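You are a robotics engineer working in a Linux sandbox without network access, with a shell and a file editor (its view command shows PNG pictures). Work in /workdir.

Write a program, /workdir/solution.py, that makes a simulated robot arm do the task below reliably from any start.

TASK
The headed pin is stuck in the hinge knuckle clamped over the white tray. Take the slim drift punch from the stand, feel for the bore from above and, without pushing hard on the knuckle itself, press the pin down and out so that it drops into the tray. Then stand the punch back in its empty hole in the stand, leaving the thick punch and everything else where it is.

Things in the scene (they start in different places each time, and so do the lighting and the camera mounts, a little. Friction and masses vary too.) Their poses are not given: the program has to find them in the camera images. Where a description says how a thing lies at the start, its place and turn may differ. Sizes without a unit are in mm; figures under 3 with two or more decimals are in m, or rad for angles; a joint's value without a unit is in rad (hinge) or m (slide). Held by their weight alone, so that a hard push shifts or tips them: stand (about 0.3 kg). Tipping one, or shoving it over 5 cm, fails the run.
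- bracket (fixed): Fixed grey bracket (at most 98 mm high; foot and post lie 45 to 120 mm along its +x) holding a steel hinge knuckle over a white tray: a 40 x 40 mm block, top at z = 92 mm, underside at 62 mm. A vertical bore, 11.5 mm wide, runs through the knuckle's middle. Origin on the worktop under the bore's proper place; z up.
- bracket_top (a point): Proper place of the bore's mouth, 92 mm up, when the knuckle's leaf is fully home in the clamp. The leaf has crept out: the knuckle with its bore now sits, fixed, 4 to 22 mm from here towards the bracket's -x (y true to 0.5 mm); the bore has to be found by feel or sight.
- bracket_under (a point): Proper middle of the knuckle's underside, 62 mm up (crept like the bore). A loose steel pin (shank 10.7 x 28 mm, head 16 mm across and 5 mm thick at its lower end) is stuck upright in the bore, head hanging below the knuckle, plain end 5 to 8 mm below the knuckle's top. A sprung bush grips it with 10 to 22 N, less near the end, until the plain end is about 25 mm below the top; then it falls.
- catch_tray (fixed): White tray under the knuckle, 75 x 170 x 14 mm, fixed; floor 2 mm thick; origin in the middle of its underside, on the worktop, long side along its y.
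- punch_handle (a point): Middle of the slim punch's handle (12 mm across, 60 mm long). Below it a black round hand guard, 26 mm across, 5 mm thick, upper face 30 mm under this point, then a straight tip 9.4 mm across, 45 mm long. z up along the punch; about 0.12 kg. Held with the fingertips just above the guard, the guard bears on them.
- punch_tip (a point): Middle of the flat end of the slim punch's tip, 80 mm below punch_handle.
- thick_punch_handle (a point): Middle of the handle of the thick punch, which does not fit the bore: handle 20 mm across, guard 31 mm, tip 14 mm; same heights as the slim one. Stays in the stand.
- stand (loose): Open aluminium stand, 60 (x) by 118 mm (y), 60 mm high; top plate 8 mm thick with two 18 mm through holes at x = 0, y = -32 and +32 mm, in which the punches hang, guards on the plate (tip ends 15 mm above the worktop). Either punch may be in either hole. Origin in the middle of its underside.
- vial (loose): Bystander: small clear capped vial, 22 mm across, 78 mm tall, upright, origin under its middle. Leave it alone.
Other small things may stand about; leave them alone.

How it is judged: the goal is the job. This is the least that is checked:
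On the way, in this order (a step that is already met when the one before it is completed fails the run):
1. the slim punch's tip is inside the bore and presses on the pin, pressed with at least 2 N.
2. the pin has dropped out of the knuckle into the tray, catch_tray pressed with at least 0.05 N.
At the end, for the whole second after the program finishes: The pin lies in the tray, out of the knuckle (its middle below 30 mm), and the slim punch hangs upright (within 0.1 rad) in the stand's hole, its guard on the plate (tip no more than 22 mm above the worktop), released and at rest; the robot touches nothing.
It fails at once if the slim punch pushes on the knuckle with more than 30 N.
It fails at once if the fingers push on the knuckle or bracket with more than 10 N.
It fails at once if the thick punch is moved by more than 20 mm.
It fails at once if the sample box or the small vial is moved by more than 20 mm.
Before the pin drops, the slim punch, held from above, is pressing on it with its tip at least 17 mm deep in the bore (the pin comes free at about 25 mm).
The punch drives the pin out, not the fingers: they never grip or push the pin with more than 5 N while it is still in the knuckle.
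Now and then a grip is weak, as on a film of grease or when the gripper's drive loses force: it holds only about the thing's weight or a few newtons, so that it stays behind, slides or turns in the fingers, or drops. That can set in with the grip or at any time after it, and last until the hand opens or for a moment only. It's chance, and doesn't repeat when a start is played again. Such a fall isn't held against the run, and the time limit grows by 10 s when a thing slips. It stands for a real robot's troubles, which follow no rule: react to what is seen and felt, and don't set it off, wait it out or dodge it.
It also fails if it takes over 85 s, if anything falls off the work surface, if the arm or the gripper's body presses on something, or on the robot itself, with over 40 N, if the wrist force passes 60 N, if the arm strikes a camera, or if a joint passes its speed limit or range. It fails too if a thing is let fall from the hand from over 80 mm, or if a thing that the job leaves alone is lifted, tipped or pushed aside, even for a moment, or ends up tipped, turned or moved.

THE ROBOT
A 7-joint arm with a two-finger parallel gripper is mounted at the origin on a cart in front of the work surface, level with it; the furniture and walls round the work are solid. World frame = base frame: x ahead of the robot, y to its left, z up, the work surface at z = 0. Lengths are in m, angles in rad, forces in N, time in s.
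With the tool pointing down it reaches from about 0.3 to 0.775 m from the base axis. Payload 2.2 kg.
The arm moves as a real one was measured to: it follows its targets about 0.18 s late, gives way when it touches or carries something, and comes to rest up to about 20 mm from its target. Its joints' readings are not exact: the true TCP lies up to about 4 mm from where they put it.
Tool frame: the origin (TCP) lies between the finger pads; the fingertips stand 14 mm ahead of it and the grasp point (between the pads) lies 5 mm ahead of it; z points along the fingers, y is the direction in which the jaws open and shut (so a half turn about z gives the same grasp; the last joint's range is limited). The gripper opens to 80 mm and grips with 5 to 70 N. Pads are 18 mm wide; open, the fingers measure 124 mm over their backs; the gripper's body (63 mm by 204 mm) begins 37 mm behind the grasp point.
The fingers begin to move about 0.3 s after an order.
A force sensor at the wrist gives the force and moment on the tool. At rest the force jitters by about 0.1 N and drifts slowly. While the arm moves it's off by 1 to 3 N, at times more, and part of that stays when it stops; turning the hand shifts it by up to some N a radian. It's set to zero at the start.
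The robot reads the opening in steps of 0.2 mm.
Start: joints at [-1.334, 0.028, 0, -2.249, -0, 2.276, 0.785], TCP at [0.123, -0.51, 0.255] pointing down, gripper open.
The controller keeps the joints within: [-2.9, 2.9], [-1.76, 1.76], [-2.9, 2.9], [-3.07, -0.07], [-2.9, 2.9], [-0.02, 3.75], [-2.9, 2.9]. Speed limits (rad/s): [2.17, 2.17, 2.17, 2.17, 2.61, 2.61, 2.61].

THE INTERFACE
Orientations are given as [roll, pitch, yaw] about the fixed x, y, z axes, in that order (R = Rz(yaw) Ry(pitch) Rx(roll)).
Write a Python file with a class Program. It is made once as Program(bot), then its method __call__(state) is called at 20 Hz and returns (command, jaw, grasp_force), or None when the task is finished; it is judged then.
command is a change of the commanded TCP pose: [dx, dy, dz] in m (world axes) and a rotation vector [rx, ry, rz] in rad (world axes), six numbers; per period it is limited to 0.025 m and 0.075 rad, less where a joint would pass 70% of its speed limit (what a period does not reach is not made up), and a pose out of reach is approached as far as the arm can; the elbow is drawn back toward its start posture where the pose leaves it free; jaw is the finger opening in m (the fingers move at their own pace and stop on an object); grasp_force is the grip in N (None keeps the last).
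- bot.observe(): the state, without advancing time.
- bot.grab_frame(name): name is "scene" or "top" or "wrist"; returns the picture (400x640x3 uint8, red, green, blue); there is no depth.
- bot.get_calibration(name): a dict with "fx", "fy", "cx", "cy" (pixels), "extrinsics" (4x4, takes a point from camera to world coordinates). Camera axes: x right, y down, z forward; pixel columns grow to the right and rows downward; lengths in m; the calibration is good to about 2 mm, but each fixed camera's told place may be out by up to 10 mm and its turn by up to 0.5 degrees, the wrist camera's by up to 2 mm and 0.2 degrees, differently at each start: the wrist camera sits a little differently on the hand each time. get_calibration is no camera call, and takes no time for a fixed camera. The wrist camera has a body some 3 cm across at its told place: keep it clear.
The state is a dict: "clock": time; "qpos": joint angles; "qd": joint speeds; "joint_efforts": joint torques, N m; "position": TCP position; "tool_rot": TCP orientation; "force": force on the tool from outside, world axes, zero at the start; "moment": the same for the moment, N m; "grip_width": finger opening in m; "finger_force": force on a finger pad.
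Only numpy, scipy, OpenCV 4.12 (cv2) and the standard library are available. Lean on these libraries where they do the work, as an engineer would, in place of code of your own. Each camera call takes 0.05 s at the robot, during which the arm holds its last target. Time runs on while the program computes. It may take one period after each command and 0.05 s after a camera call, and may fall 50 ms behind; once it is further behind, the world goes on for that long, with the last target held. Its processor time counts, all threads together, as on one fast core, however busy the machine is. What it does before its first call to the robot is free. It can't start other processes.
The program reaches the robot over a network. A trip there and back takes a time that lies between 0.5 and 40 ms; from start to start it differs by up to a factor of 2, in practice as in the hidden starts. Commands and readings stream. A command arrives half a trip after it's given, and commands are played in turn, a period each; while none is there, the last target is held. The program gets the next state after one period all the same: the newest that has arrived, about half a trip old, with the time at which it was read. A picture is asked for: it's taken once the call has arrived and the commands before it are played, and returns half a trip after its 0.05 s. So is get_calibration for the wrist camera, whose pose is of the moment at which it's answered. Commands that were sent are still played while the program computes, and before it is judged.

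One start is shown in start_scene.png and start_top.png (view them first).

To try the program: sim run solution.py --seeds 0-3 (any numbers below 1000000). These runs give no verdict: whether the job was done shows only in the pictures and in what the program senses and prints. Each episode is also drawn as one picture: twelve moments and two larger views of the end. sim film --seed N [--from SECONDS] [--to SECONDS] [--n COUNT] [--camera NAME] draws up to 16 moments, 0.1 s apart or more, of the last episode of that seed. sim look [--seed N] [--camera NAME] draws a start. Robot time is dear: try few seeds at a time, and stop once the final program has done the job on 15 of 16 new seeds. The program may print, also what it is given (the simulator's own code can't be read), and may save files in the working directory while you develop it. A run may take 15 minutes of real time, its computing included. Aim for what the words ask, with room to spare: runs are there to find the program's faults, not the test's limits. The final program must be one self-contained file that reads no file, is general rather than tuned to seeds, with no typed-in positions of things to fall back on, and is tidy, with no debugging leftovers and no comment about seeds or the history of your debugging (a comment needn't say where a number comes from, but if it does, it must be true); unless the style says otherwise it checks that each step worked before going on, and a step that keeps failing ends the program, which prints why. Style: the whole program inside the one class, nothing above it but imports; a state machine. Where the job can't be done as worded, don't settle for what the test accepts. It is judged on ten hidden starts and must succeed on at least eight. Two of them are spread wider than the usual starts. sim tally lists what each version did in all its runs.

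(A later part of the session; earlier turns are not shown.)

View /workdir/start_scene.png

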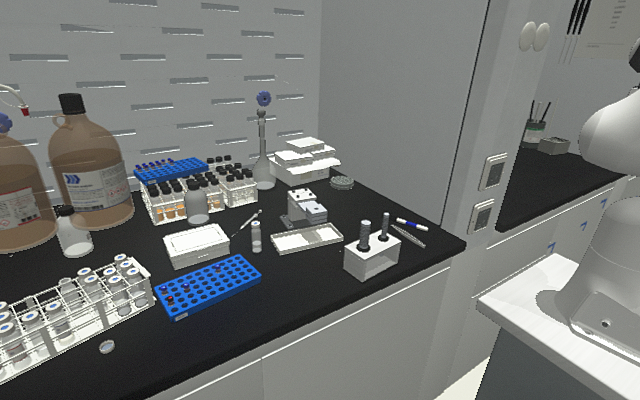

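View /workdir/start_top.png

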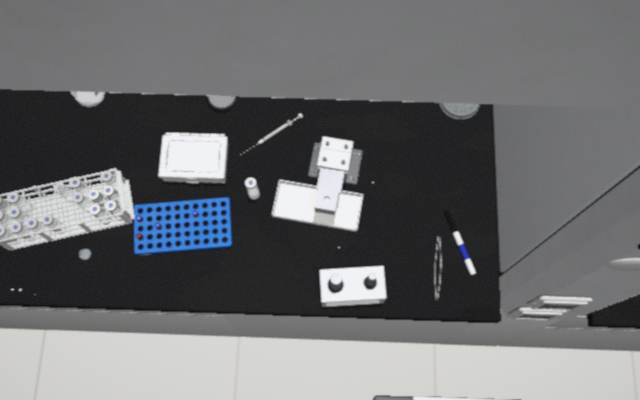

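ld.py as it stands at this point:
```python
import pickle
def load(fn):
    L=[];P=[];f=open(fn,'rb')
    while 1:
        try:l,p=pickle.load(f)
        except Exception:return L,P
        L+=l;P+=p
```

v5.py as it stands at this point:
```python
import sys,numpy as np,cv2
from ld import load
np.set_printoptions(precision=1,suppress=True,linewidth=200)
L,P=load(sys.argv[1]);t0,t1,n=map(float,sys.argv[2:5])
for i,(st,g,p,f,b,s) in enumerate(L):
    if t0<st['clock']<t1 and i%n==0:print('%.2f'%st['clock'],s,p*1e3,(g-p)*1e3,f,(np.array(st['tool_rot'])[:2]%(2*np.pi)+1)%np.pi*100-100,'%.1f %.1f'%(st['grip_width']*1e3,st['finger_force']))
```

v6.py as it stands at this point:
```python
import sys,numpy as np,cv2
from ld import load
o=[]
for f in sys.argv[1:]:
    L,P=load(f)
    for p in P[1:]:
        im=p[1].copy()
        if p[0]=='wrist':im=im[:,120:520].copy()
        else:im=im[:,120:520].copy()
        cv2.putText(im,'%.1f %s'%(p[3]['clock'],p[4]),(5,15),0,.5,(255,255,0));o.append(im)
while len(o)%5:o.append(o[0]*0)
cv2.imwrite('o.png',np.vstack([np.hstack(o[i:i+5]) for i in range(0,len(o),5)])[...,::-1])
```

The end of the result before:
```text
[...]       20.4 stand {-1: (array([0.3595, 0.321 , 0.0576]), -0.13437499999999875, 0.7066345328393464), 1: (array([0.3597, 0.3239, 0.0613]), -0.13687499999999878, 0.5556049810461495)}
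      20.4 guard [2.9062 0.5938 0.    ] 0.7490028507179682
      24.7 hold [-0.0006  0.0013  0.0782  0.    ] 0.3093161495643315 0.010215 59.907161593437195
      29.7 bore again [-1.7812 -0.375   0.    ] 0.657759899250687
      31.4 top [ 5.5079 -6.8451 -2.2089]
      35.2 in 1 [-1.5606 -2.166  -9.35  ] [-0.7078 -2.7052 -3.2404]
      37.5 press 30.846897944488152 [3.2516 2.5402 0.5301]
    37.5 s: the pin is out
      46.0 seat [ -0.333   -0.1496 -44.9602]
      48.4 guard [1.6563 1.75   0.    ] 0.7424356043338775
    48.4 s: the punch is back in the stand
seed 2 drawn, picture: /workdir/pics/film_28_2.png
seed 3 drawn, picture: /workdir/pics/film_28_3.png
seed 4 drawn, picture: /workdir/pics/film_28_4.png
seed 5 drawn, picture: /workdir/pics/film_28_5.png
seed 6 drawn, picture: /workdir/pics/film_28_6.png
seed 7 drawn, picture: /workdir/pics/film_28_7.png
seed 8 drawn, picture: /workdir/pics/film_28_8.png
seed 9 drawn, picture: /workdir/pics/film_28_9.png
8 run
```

```bash
cd /workdir; cat > v7.py <<'E'
import sys,numpy as np
from ld import load
np.set_printoptions(precision=1,suppress=True,linewidth=200)
L,P=load(sys.argv[1]);F=[l for l in L if l[5]=='press'];g0=F[0][1];a=np.arctan2(g0[1],g0[0]);R=np.array([[np.cos(a),np.sin(a),0],[-np.sin(a),np.cos(a),0],[0,0,1]])
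for i,(st,g,p,f,b,s) in enumerate(L):
    if s in('aim','feel_bore') and i%3==0:print('%.2f'%st['clock'],s,R@(g-g0)*1e3,R@(p-g0)*1e3,R@f,R@b[:3]*1e3,b[3:]*1e3)
E
python3 v7.py d/c_1833.pkl; python3 v7.py d/c_1840.pkl; python3 v5.py d/c_1887.pkl 15.9 18 2; python3 v6.py d/c_1887.pkl
```

View /workdir/o.png

```text
17.82 aim [ 2.8 -6.7 31. ] [-6.2 -9.9 35.5] [-0.2 -0.6 -1.6] [-0.1  0.9  7.3] [-3.  -0.5  3. ]
17.97 aim [ 2.8 -6.7 24.5] [-5.2 -8.9 32.8] [-0.4 -0.  -1.2] [2.  1.5 7.3] [-2.  -1.8  3.9]
18.12 aim [ 2.8 -6.7 21.2] [-3.1 -8.  30.1] [-0.1  0.1 -0.9] [3.2 1.9 6.8] [-1.5 -2.4  4.3]
18.27 aim [ 2.8 -6.7 21.2] [-1.6 -7.2 24.8] [-0.1  0.2 -1. ] [4.7 2.1 5.7] [-0.9 -3.1  4.9]
18.42 aim [ 2.8 -6.7 21.2] [-0.6 -6.7 20.7] [-0.6  0.2 -1.5] [5.8 2.1 5.6] [-0.3 -3.9  5.4]
18.57 aim [ 2.8 -6.7 21.2] [ 1.4 -6.4 19.8] [-0.2  0.4 -1.6] [6.4 2.1 6. ] [ 0.4 -4.7  5.7]
18.72 aim [ 2.8 -6.7 21.2] [ 3.2 -6.2 20.5] [-0.2 -0.  -1.4] [6.5 1.9 6.3] [ 0.9 -5.3  6.1]
18.98 aim [ 2.8 -6.7 21.2] [ 3.8 -6.2 20.9] [-0.2  0.3 -1.2] [6.2 1.8 6.4] [ 1.3 -5.8  6.5]
19.12 feel_bore [ 2.8 -6.7 19. ] [ 4.6 -6.2 21.2] [-0.1 -0.1  0.1] [5.8 1.7 6.4] [ 1.7 -6.   6.8]
19.27 feel_bore [ 2.8 -6.7 16.7] [ 5.1 -6.2 21. ] [-0.2 -0.1  0.1] [5.1 1.5 6.4] [ 1.9 -6.1  7.1]
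19.43 feel_bore [ 2.8 -6.7 14.5] [ 5.4 -6.2 19.6] [-0.1 -0.1 -0.3] [4.3 1.4 6.4] [ 2.1 -6.   7.5]
19.57 feel_bore [ 2.8 -6.7 12.2] [ 5.  -6.2 17.6] [-0.2 -0.  -0.3] [3.6 1.2 6.4] [ 2.2 -5.9  7.8]
19.73 feel_bore [ 2.8 -6.7 10. ] [ 4.2 -6.2 15.4] [-0.4 -0.4  0.3] [3.1 1.1 6.4] [ 2.4 -5.8  8.1]
19.88 feel_bore [ 2.8 -6.7  7.7] [ 3.7 -6.2 12.6] [-0.2  0.   0. ] [2.8 0.9 6.4] [ 2.6 -5.7  8.4]
20.02 feel_bore [ 2.8 -6.7  6.4] [ 3.3 -6.3  9.9] [-1.3  0.   5.2] [2.6 0.8 6.4] [ 2.8 -5.7  8.7]
20.18 feel_bore [ 2.8 -6.7  4.2] [ 3.8 -6.3  9.9] [-0.5 -0.1  1.6] [2.3 0.7 6.4] [ 2.9 -5.5  9. ]
20.32 feel_bore [ 2.8 -6.4  2.9] [ 3.8 -6.3  9.9] [-0.6 -0.1  2.9] [2.  0.5 6.4] [ 3.  -5.3  9.2]
20.48 feel_bore [ 2.7 -5.3  3.4] [ 3.8 -6.3  9.8] [-0.8 -0.1  3.8] [1.7 0.4 6.4] [ 3.1 -5.2  9.5]
20.62 feel_bore [ 2.6 -4.3  3.9] [ 3.8 -6.2  9.8] [-0.9 -0.3  3.7] [1.4 0.5 6.4] [ 3.2 -5.   9.7]
20.77 feel_bore [ 2.5 -3.2  4.4] [ 3.8 -6.1  9.8] [-0.8 -0.6  3.7] [1.  0.8 6.4] [ 3.3 -4.8  9.9]
20.93 feel_bore [ 2.4 -2.2  4.8] [ 3.8 -5.8  9.8] [-0.2 -0.8  3.5] [0.7 1.4 6.4] [ 3.4 -4.6 10.1]
21.07 feel_bore [ 2.3 -1.1  5.2] [ 3.8 -4.9  9.8] [ 0.2 -0.6  3.5] [0.3 2.1 6.4] [ 3.4 -4.5 10.2]
21.23 feel_bore [ 2.2 -0.1  5.6] [ 3.8 -3.3  9.8] [-0.5 -0.4  3.5] [-0.2  2.7  6.4] [ 3.4 -4.4 10.2]
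21.38 feel_bore [2.1 1.  5.8] [ 3.7 -1.7  9.8] [ 0.1 -0.7  3.2] [-0.6  3.2  6.4] [ 3.2 -4.4  9.8]
21.52 feel_bore [2. 2. 6.] [ 3.4 -0.3  9.7] [ 0.1 -0.8  3.2] [-1.   3.5  6.4] [ 3.  -4.4  9.4]
21.68 feel_bore [1.9 3.1 6.1] [2.9 1.1 9.7] [-0.  -1.   3.3] [-1.3  3.7  6.4] [ 2.7 -4.5  8.9]
21.82 feel_bore [1.8 4.1 6.3] [2.4 2.4 9.7] [ 0.1 -1.3  3. ] [-1.5  3.8  6.4] [ 2.4 -4.6  8.4]
21.98 feel_bore [1.7 4.9 6.4] [2.  3.9 9.8] [-0.1 -1.5  3.1] [-1.6  3.8  6.4] [ 2.1 -4.8  8. ]
22.12 feel_bore [1.7 4.9 6.6] [1.8 5.2 9.8] [-0.  -1.2  3.5] [-1.7  3.7  6.4] [ 1.7 -5.   7.7]
22.27 feel_bore [1.7 4.9 6.9] [1.8 5.6 9.8] [-0.  -1.1  3.4] [-1.7  3.5  6.4] [ 1.4 -5.3  7.2]
22.50 feel_bore [0.7 4.9 7. ] [1.8 5.6 9.8] [-0.1 -1.   3.1] [-1.7  3.3  6.4] [ 1.  -5.5  6.8]
22.65 feel_bore [0.3 4.9 6.8] [1.6 5.6 9.8] [ 0.3 -0.7  2.8] [-1.8  3.   6.4] [ 0.6 -5.7  6.3]
22.80 feel_bore [0.3 4.9 6.9] [1.3 5.7 9.8] [ 0.4 -0.7  3.2] [-2.1  2.8  6.4] [ 0.2 -5.8  5.8]
22.95 feel_bore [0.3 4.2 6.7] [0.9 5.7 9.8] [ 0.5 -0.4  2.6] [-2.3  2.5  6.4] [-0.3 -5.9  5.3]
23.10 feel_bore [0.3 3.1 6.9] [0.5 5.7 9.8] [ 0.1 -0.3  3.7] [-2.4  2.3  6.4] [-0.7 -6.   4.9]
23.25 feel_bore [0.3 2.1 7.2] [0.5 5.7 9.8] [ 0.4 -0.3  2.8] [-2.4  1.7  6.4] [-1.1 -6.2  4.4]
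23.40 feel_bore [0.3 1.  7.1] [0.5 5.7 9.8] [ 0.4 -0.2  2.8] [-2.5  0.8  6.4] [-1.6 -6.3  3.9]
23.55 feel_bore [ 0.3 -0.   7. ] [0.5 5.4 9.8] [-0.1  0.2  2.9] [-2.5 -0.3  6.4] [-2.  -6.4  3.5]
23.70 feel_bore [ 0.3 -1.1  7. ] [0.5 4.6 9.8] [-0.1  0.3  3.1] [-2.6 -1.6  6.4] [-2.4 -6.5  3.1]
23.85 feel_bore [ 0.3 -2.1  7. ] [0.4 2.6 9.8] [-0.2 -0.   2.9] [-2.6 -2.7  6.4] [-2.9 -6.6  2.7]
24.00 feel_bore [ 0.3 -3.1  6.2] [0.  0.  9.4] [-0.  -0.1  0.4] [-2.6 -3.4  6.4] [-3.3 -6.7  2.4]
24.15 feel_bore [0.  0.  4.1] [-0.5 -2.   8.7] [1.2 1.1 0.5] [-2.3 -3.7  6.4] [-3.6 -7.   2.1]
24.30 feel_bore [0.  0.  2.5] [-0.3 -2.   7.8] [1.  1.  0.7] [-2.2 -3.4  6.4] [-4.1 -7.1  1.9]
18.07 aim [ 3.4 -7.5 34.1] [-5.9 -5.  41.6] [ 1.8 -1.2 -1.6] [-1.4  1.6  7.3] [-3.   1.9  2.9]
18.23 aim [ 3.4 -7.5 29.1] [-3.8 -6.1 32.9] [ 0.8 -0.4 -1.4] [0.2 1.4 7.4] [-2.7  0.9  4.6]
18.38 aim [ 3.4 -7.5 23. ] [-2.7 -5.9 31.4] [ 1.3  0.  -0.9] [1.7 1.2 7.7] [-2.6 -0.3  4.8]
18.52 aim [ 3.4 -7.5 21.5] [-1.8 -5.9 29.2] [ 1.5 -0.7 -1. ] [2.7 0.9 6.9] [-2.5 -1.1  4.8]
18.68 aim [ 3.4 -7.5 21.5] [-1.3 -5.9 24.6] [ 0.9 -0.2 -1.2] [4.1 0.4 5.7] [-2.4 -2.1  4.9]
18.82 aim [ 3.4 -7.5 21.5] [-0.4 -5.9 21.7] [ 1.1 -0.4 -1. ] [ 5.3 -0.1  5.4] [-2.2 -3.5  4.9]
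18.98 aim [ 3.4 -7.5 21.5] [ 1.6 -5.9 21. ] [ 1.3 -0.3 -1. ] [ 6.1 -0.6  5.5] [-2.  -4.8  4.9]
19.12 aim [ 3.4 -7.5 21.5] [ 3.2 -6.  21.3] [ 1.1 -0.4 -1.1] [ 6.3 -1.   5.6] [-1.9 -5.8  4.9]
19.38 aim [ 3.4 -7.5 21.5] [ 4.8 -6.6 21.8] [ 1.5 -0.1 -1.2] [ 6.1 -1.4  5.5] [-1.9 -6.6  5. ]
19.52 feel_bore [ 3.4 -7.5 20. ] [ 5.9 -6.9 22.1] [-0.  -0.5 -0.2] [ 5.5 -1.6  5.5] [-2.1 -6.9  5.2]
19.68 feel_bore [ 3.4 -7.5 17.7] [ 6.4 -6.9 22.3] [ 0.2 -0.2  0.2] [ 4.6 -1.7  5.5] [-2.4 -6.9  5.3]
19.82 feel_bore [ 3.4 -7.5 15.5] [ 6.3 -6.9 21.5] [ 0.2 -0.3  0.2] [ 3.7 -1.9  5.5] [-2.8 -6.9  5.5]
19.98 feel_bore [ 3.4 -7.5 13.2] [ 5.3 -6.9 19.5] [-0.1 -0.3 -0. ] [ 3.  -2.1  5.5] [-3.1 -6.8  5.7]
20.12 feel_bore [ 3.4 -7.5 11. ] [ 4.3 -6.8 17.1] [-0.4 -0.1  0.1] [ 2.7 -2.3  5.5] [-3.4 -6.8  5.8]
20.27 feel_bore [ 3.4 -7.5  8.7] [ 4.  -6.9 13.8] [-0.1 -0.  -0.2] [ 2.5 -2.4  5.5] [-3.7 -6.9  6. ]
20.43 feel_bore [ 3.4 -7.5  6.5] [ 4.1 -7.2 10.5] [-0.3 -0.2 -0.2] [ 2.3 -2.5  5.5] [-3.9 -7.   6.2]
20.57 feel_bore [ 3.4 -7.5  4.3] [ 4.5 -7.4 10.1] [-0.3 -0.2  1.8] [ 2.  -2.6  5.5] [-4.2 -7.   6.5]
20.73 feel_bore [ 3.3 -6.8  3.7] [ 4.5 -7.4 10.1] [-0.5 -0.2  3.1] [ 1.6 -2.6  5.5] [-4.5 -6.9  6.7]
20.88 feel_bore [ 3.1 -5.7  4.1] [ 4.5 -7.4 10.1] [-0.4 -0.2  3.6] [ 1.3 -2.6  5.5] [-4.8 -6.8  7. ]
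21.02 feel_bore [ 3.  -4.7  4.5] [ 4.5 -7.4 10. ] [-0.5 -0.1  3.7] [ 0.9 -2.3  5.5] [-5.1 -6.8  7.2]
21.18 feel_bore [ 2.8 -3.6  5.1] [ 4.5 -7.3 10. ] [-0.3 -0.6  4. ] [ 0.5 -1.7  5.5] [-5.3 -6.7  7.4]
21.32 feel_bore [ 2.7 -2.6  5.8] [ 4.5 -7.1 10. ] [ 0.2 -1.1  3.9] [ 0.  -0.8  5.5] [-5.6 -6.7  7.6]
21.48 feel_bore [ 2.5 -1.6  6.4] [ 4.5 -6.2 10. ] [ 0.3 -1.1  3.5] [-0.5  0.1  5.5] [-5.9 -6.6  7.8]
21.62 feel_bore [ 2.3 -0.5  6.5] [ 4.2 -4.4 10. ] [ 0.2 -0.8  3.2] [-1.   1.   5.5] [-6.2 -6.6  7.6]
21.77 feel_bore [2.2 0.5 6.6] [ 3.7 -2.  10. ] [ 0.1 -0.8  3.2] [-1.5  1.5  5.5] [-6.4 -6.5  7.4]
21.93 feel_bore [2.  1.5 6.4] [ 3.2  0.  10. ] [ 0.3 -0.7  2.9] [-1.8  1.6  5.5] [-6.7 -6.5  7.1]
22.07 feel_bore [1.9 2.6 6.3] [ 2.8  1.6 10. ] [ 0.4 -0.9  2.8] [-2.   1.5  5.5] [-7.  -6.4  6.7]
22.23 feel_bore [1.7 3.6 6.2] [ 2.3  2.8 10. ] [ 0.4 -0.6  2.8] [-2.2  1.3  5.5] [-7.3 -6.3  6.4]
22.38 feel_bore [1.7 3.8 6.3] [ 2.   3.8 10. ] [ 0.3 -0.5  3.4] [-2.3  1.1  5.5] [-7.6 -6.3  6.1]
22.52 feel_bore [1.7 3.8 6.5] [ 1.9  4.1 10. ] [ 0.1 -0.8  3.3] [-2.4  1.   5.5] [-7.9 -6.2  5.7]
22.75 feel_bore [1.  3.8 6.6] [ 1.9  4.1 10. ] [ 0.1 -0.6  3.2] [-2.4  1.   5.5] [-8.2 -6.1  5.3]
22.90 feel_bore [0.3 3.8 6.7] [ 1.8  4.1 10. ] [ 0.5 -0.3  2.8] [-2.5  0.9  5.5] [-8.4 -6.   4.9]
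23.05 feel_bore [0.3 3.8 6.5] [ 1.1  4.1 10. ] [ 0.5 -0.2  2.8] [-2.8  0.8  5.5] [-8.7 -5.9  4.6]
23.20 feel_bore [0.3 3.5 6.3] [ 0.9  4.1 10. ] [ 0.5 -0.2  2.7] [-3.   0.7  5.5] [-9.  -5.8  4.2]
23.35 feel_bore [0.3 2.4 6.3] [ 0.8  4.1 10. ] [ 0.5 -0.2  3. ] [-3.1  0.6  5.5] [-9.4 -5.7  3.8]
23.50 feel_bore [0.3 1.4 6.2] [ 0.6  4.1 10. ] [ 0.7 -0.2  3. ] [-3.3  0.3  5.5] [-9.7 -5.5  3.4]
23.65 feel_bore [0.3 0.3 6.2] [ 0.6  4.1 10. ] [0.4 0.1 2.9] [-3.4 -0.3  5.5] [-10.   -5.4   3. ]
23.80 feel_bore [ 0.3 -0.7  6.3] [ 0.6  3.8 10. ] [-0.1  0.3  3.3] [-3.5 -1.2  5.5] [-10.3  -5.2   2.6]
23.95 feel_bore [ 0.3 -1.8  6.4] [ 0.6  2.7 10. ] [-0.4  0.4  3.1] [-3.6 -2.1  5.5] [-10.5  -5.1   2.3]
24.10 feel_bore [ 0.3 -2.8  6.2] [0.4 0.8 9.8] [-0.2  0.1  2.3] [-3.6 -2.9  5.5] [-10.6  -4.9   2. ]
24.25 feel_bore [0. 0. 4.] [-1.3 -1.7  8. ] [1.7 1.1 0.1] [-3.3 -3.2  5.5] [-10.4  -4.8   1.6]
24.40 feel_bore [0. 0. 2.] [-1.  -2.   7.3] [0.9 1.  0.1] [-2.9 -3.2  5.5] [-10.2  -4.8   1.3]
16.06 withdraw [356.3 287.9  13.2] [-0.7 -0.4  2.9] [ 0.   0.4 -0.3] [-0.3  0. ] 10.2 59.6
16.16 withdraw [356.2 288.   13.2] [-0.6 -0.5  7.3] [-0.1  0.4 -0.4] [-0.3 -0. ] 10.2 59.6
16.26 withdraw [356.1 288.1  13.2] [-0.5 -0.6 12.5] [ 0.1  0.3 -0.7] [-0.  -0.2] 10.2 59.6
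16.36 withdraw [356.2 288.3  13.5] [-0.6 -0.8 16.7] [ 0.   0.2 -1.1] [ 0.1 -0.4] 10.2 59.6
16.46 withdraw [356.3 288.4  15.5] [-0.7 -0.9 17.3] [-0.   0.7 -1.3] [ 0.1 -0.4] 10.2 59.6
16.56 withdraw [356.6 288.5  19.5] [-1.  -1.  13.7] [ 0.2 -0.4 -1.6] [ 0.1 -0.4] 10.2 59.6
16.66 withdraw [357.1 288.8  24. ] [-1.5 -1.3  9.1] [ 0.1  0.  -0.7] [ 0.  -0.4] 10.2 59.6
16.76 withdraw [357.4 289.1  27.3] [-1.8 -1.5  5.8] [-0.7 -0.1 -0.9] [-0.1 -0.5] 10.2 59.6
16.94 withdraw [357.4 289.4  29.6] [-1.8 -1.9  4.9] [ 0.2 -0.  -1.2] [-0.1 -0.5] 10.2 59.6
17.04 withdraw [357.4 289.5  30. ] [-1.8 -2.   8.6] [ 0.1 -0.2 -1.3] [-0.1 -0.5] 10.7 19.8
17.14 withdraw [357.2 289.3  30.5] [-1.6 -1.8 14. ] [ 0.1 -0.2 -1.3] [-0.  -0.4] 11.3 11.3
17.24 withdraw [356.9 289.   32.7] [-1.3 -1.5 18.6] [ 0.   0.1 -1.9] [ 0.1 -0.3] 11.3 11.2
17.34 withdraw [356.8 288.8  37.4] [-1.2 -1.3 20.5] [-0.  -0.5 -1.8] [ 0.2 -0.1] 11.3 11.2
17.44 withdraw [356.9 288.7  44.1] [-1.3 -1.2 18.9] [-0.1 -0.1 -0.6] [ 0.2 -0.1] 11.3 11.2
17.54 withdraw [357.1 288.7  51.6] [-1.5 -1.2 14.1] [-0.  -0.4 -1. ] [ 0.1 -0.1] 11.1 11.2
17.64 withdraw [357.3 288.8  58.7] [-1.7 -1.2  7.5] [ 0.3 -0.1 -0.6] [ 0.  -0.2] 10.2 11.1
17.74 recover [357.8 289.   64.3] [-2.2 -1.5 -2.6] [0.1 0.1 0.7] [-0.2 -0.3] 1.6 0.0
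17.84 recover [358.4 289.5  67.6] [-2.8 -2.  -5.9] [-0.   0.2  0.8] [-0.4 -0.6] 0.5 0.0
17.94 recover [357.4 289.   67. ] [-1.8 -1.5 -5.4] [0.  0.2 0.4] [-0.3 -0.4] 0.5 0.0
```

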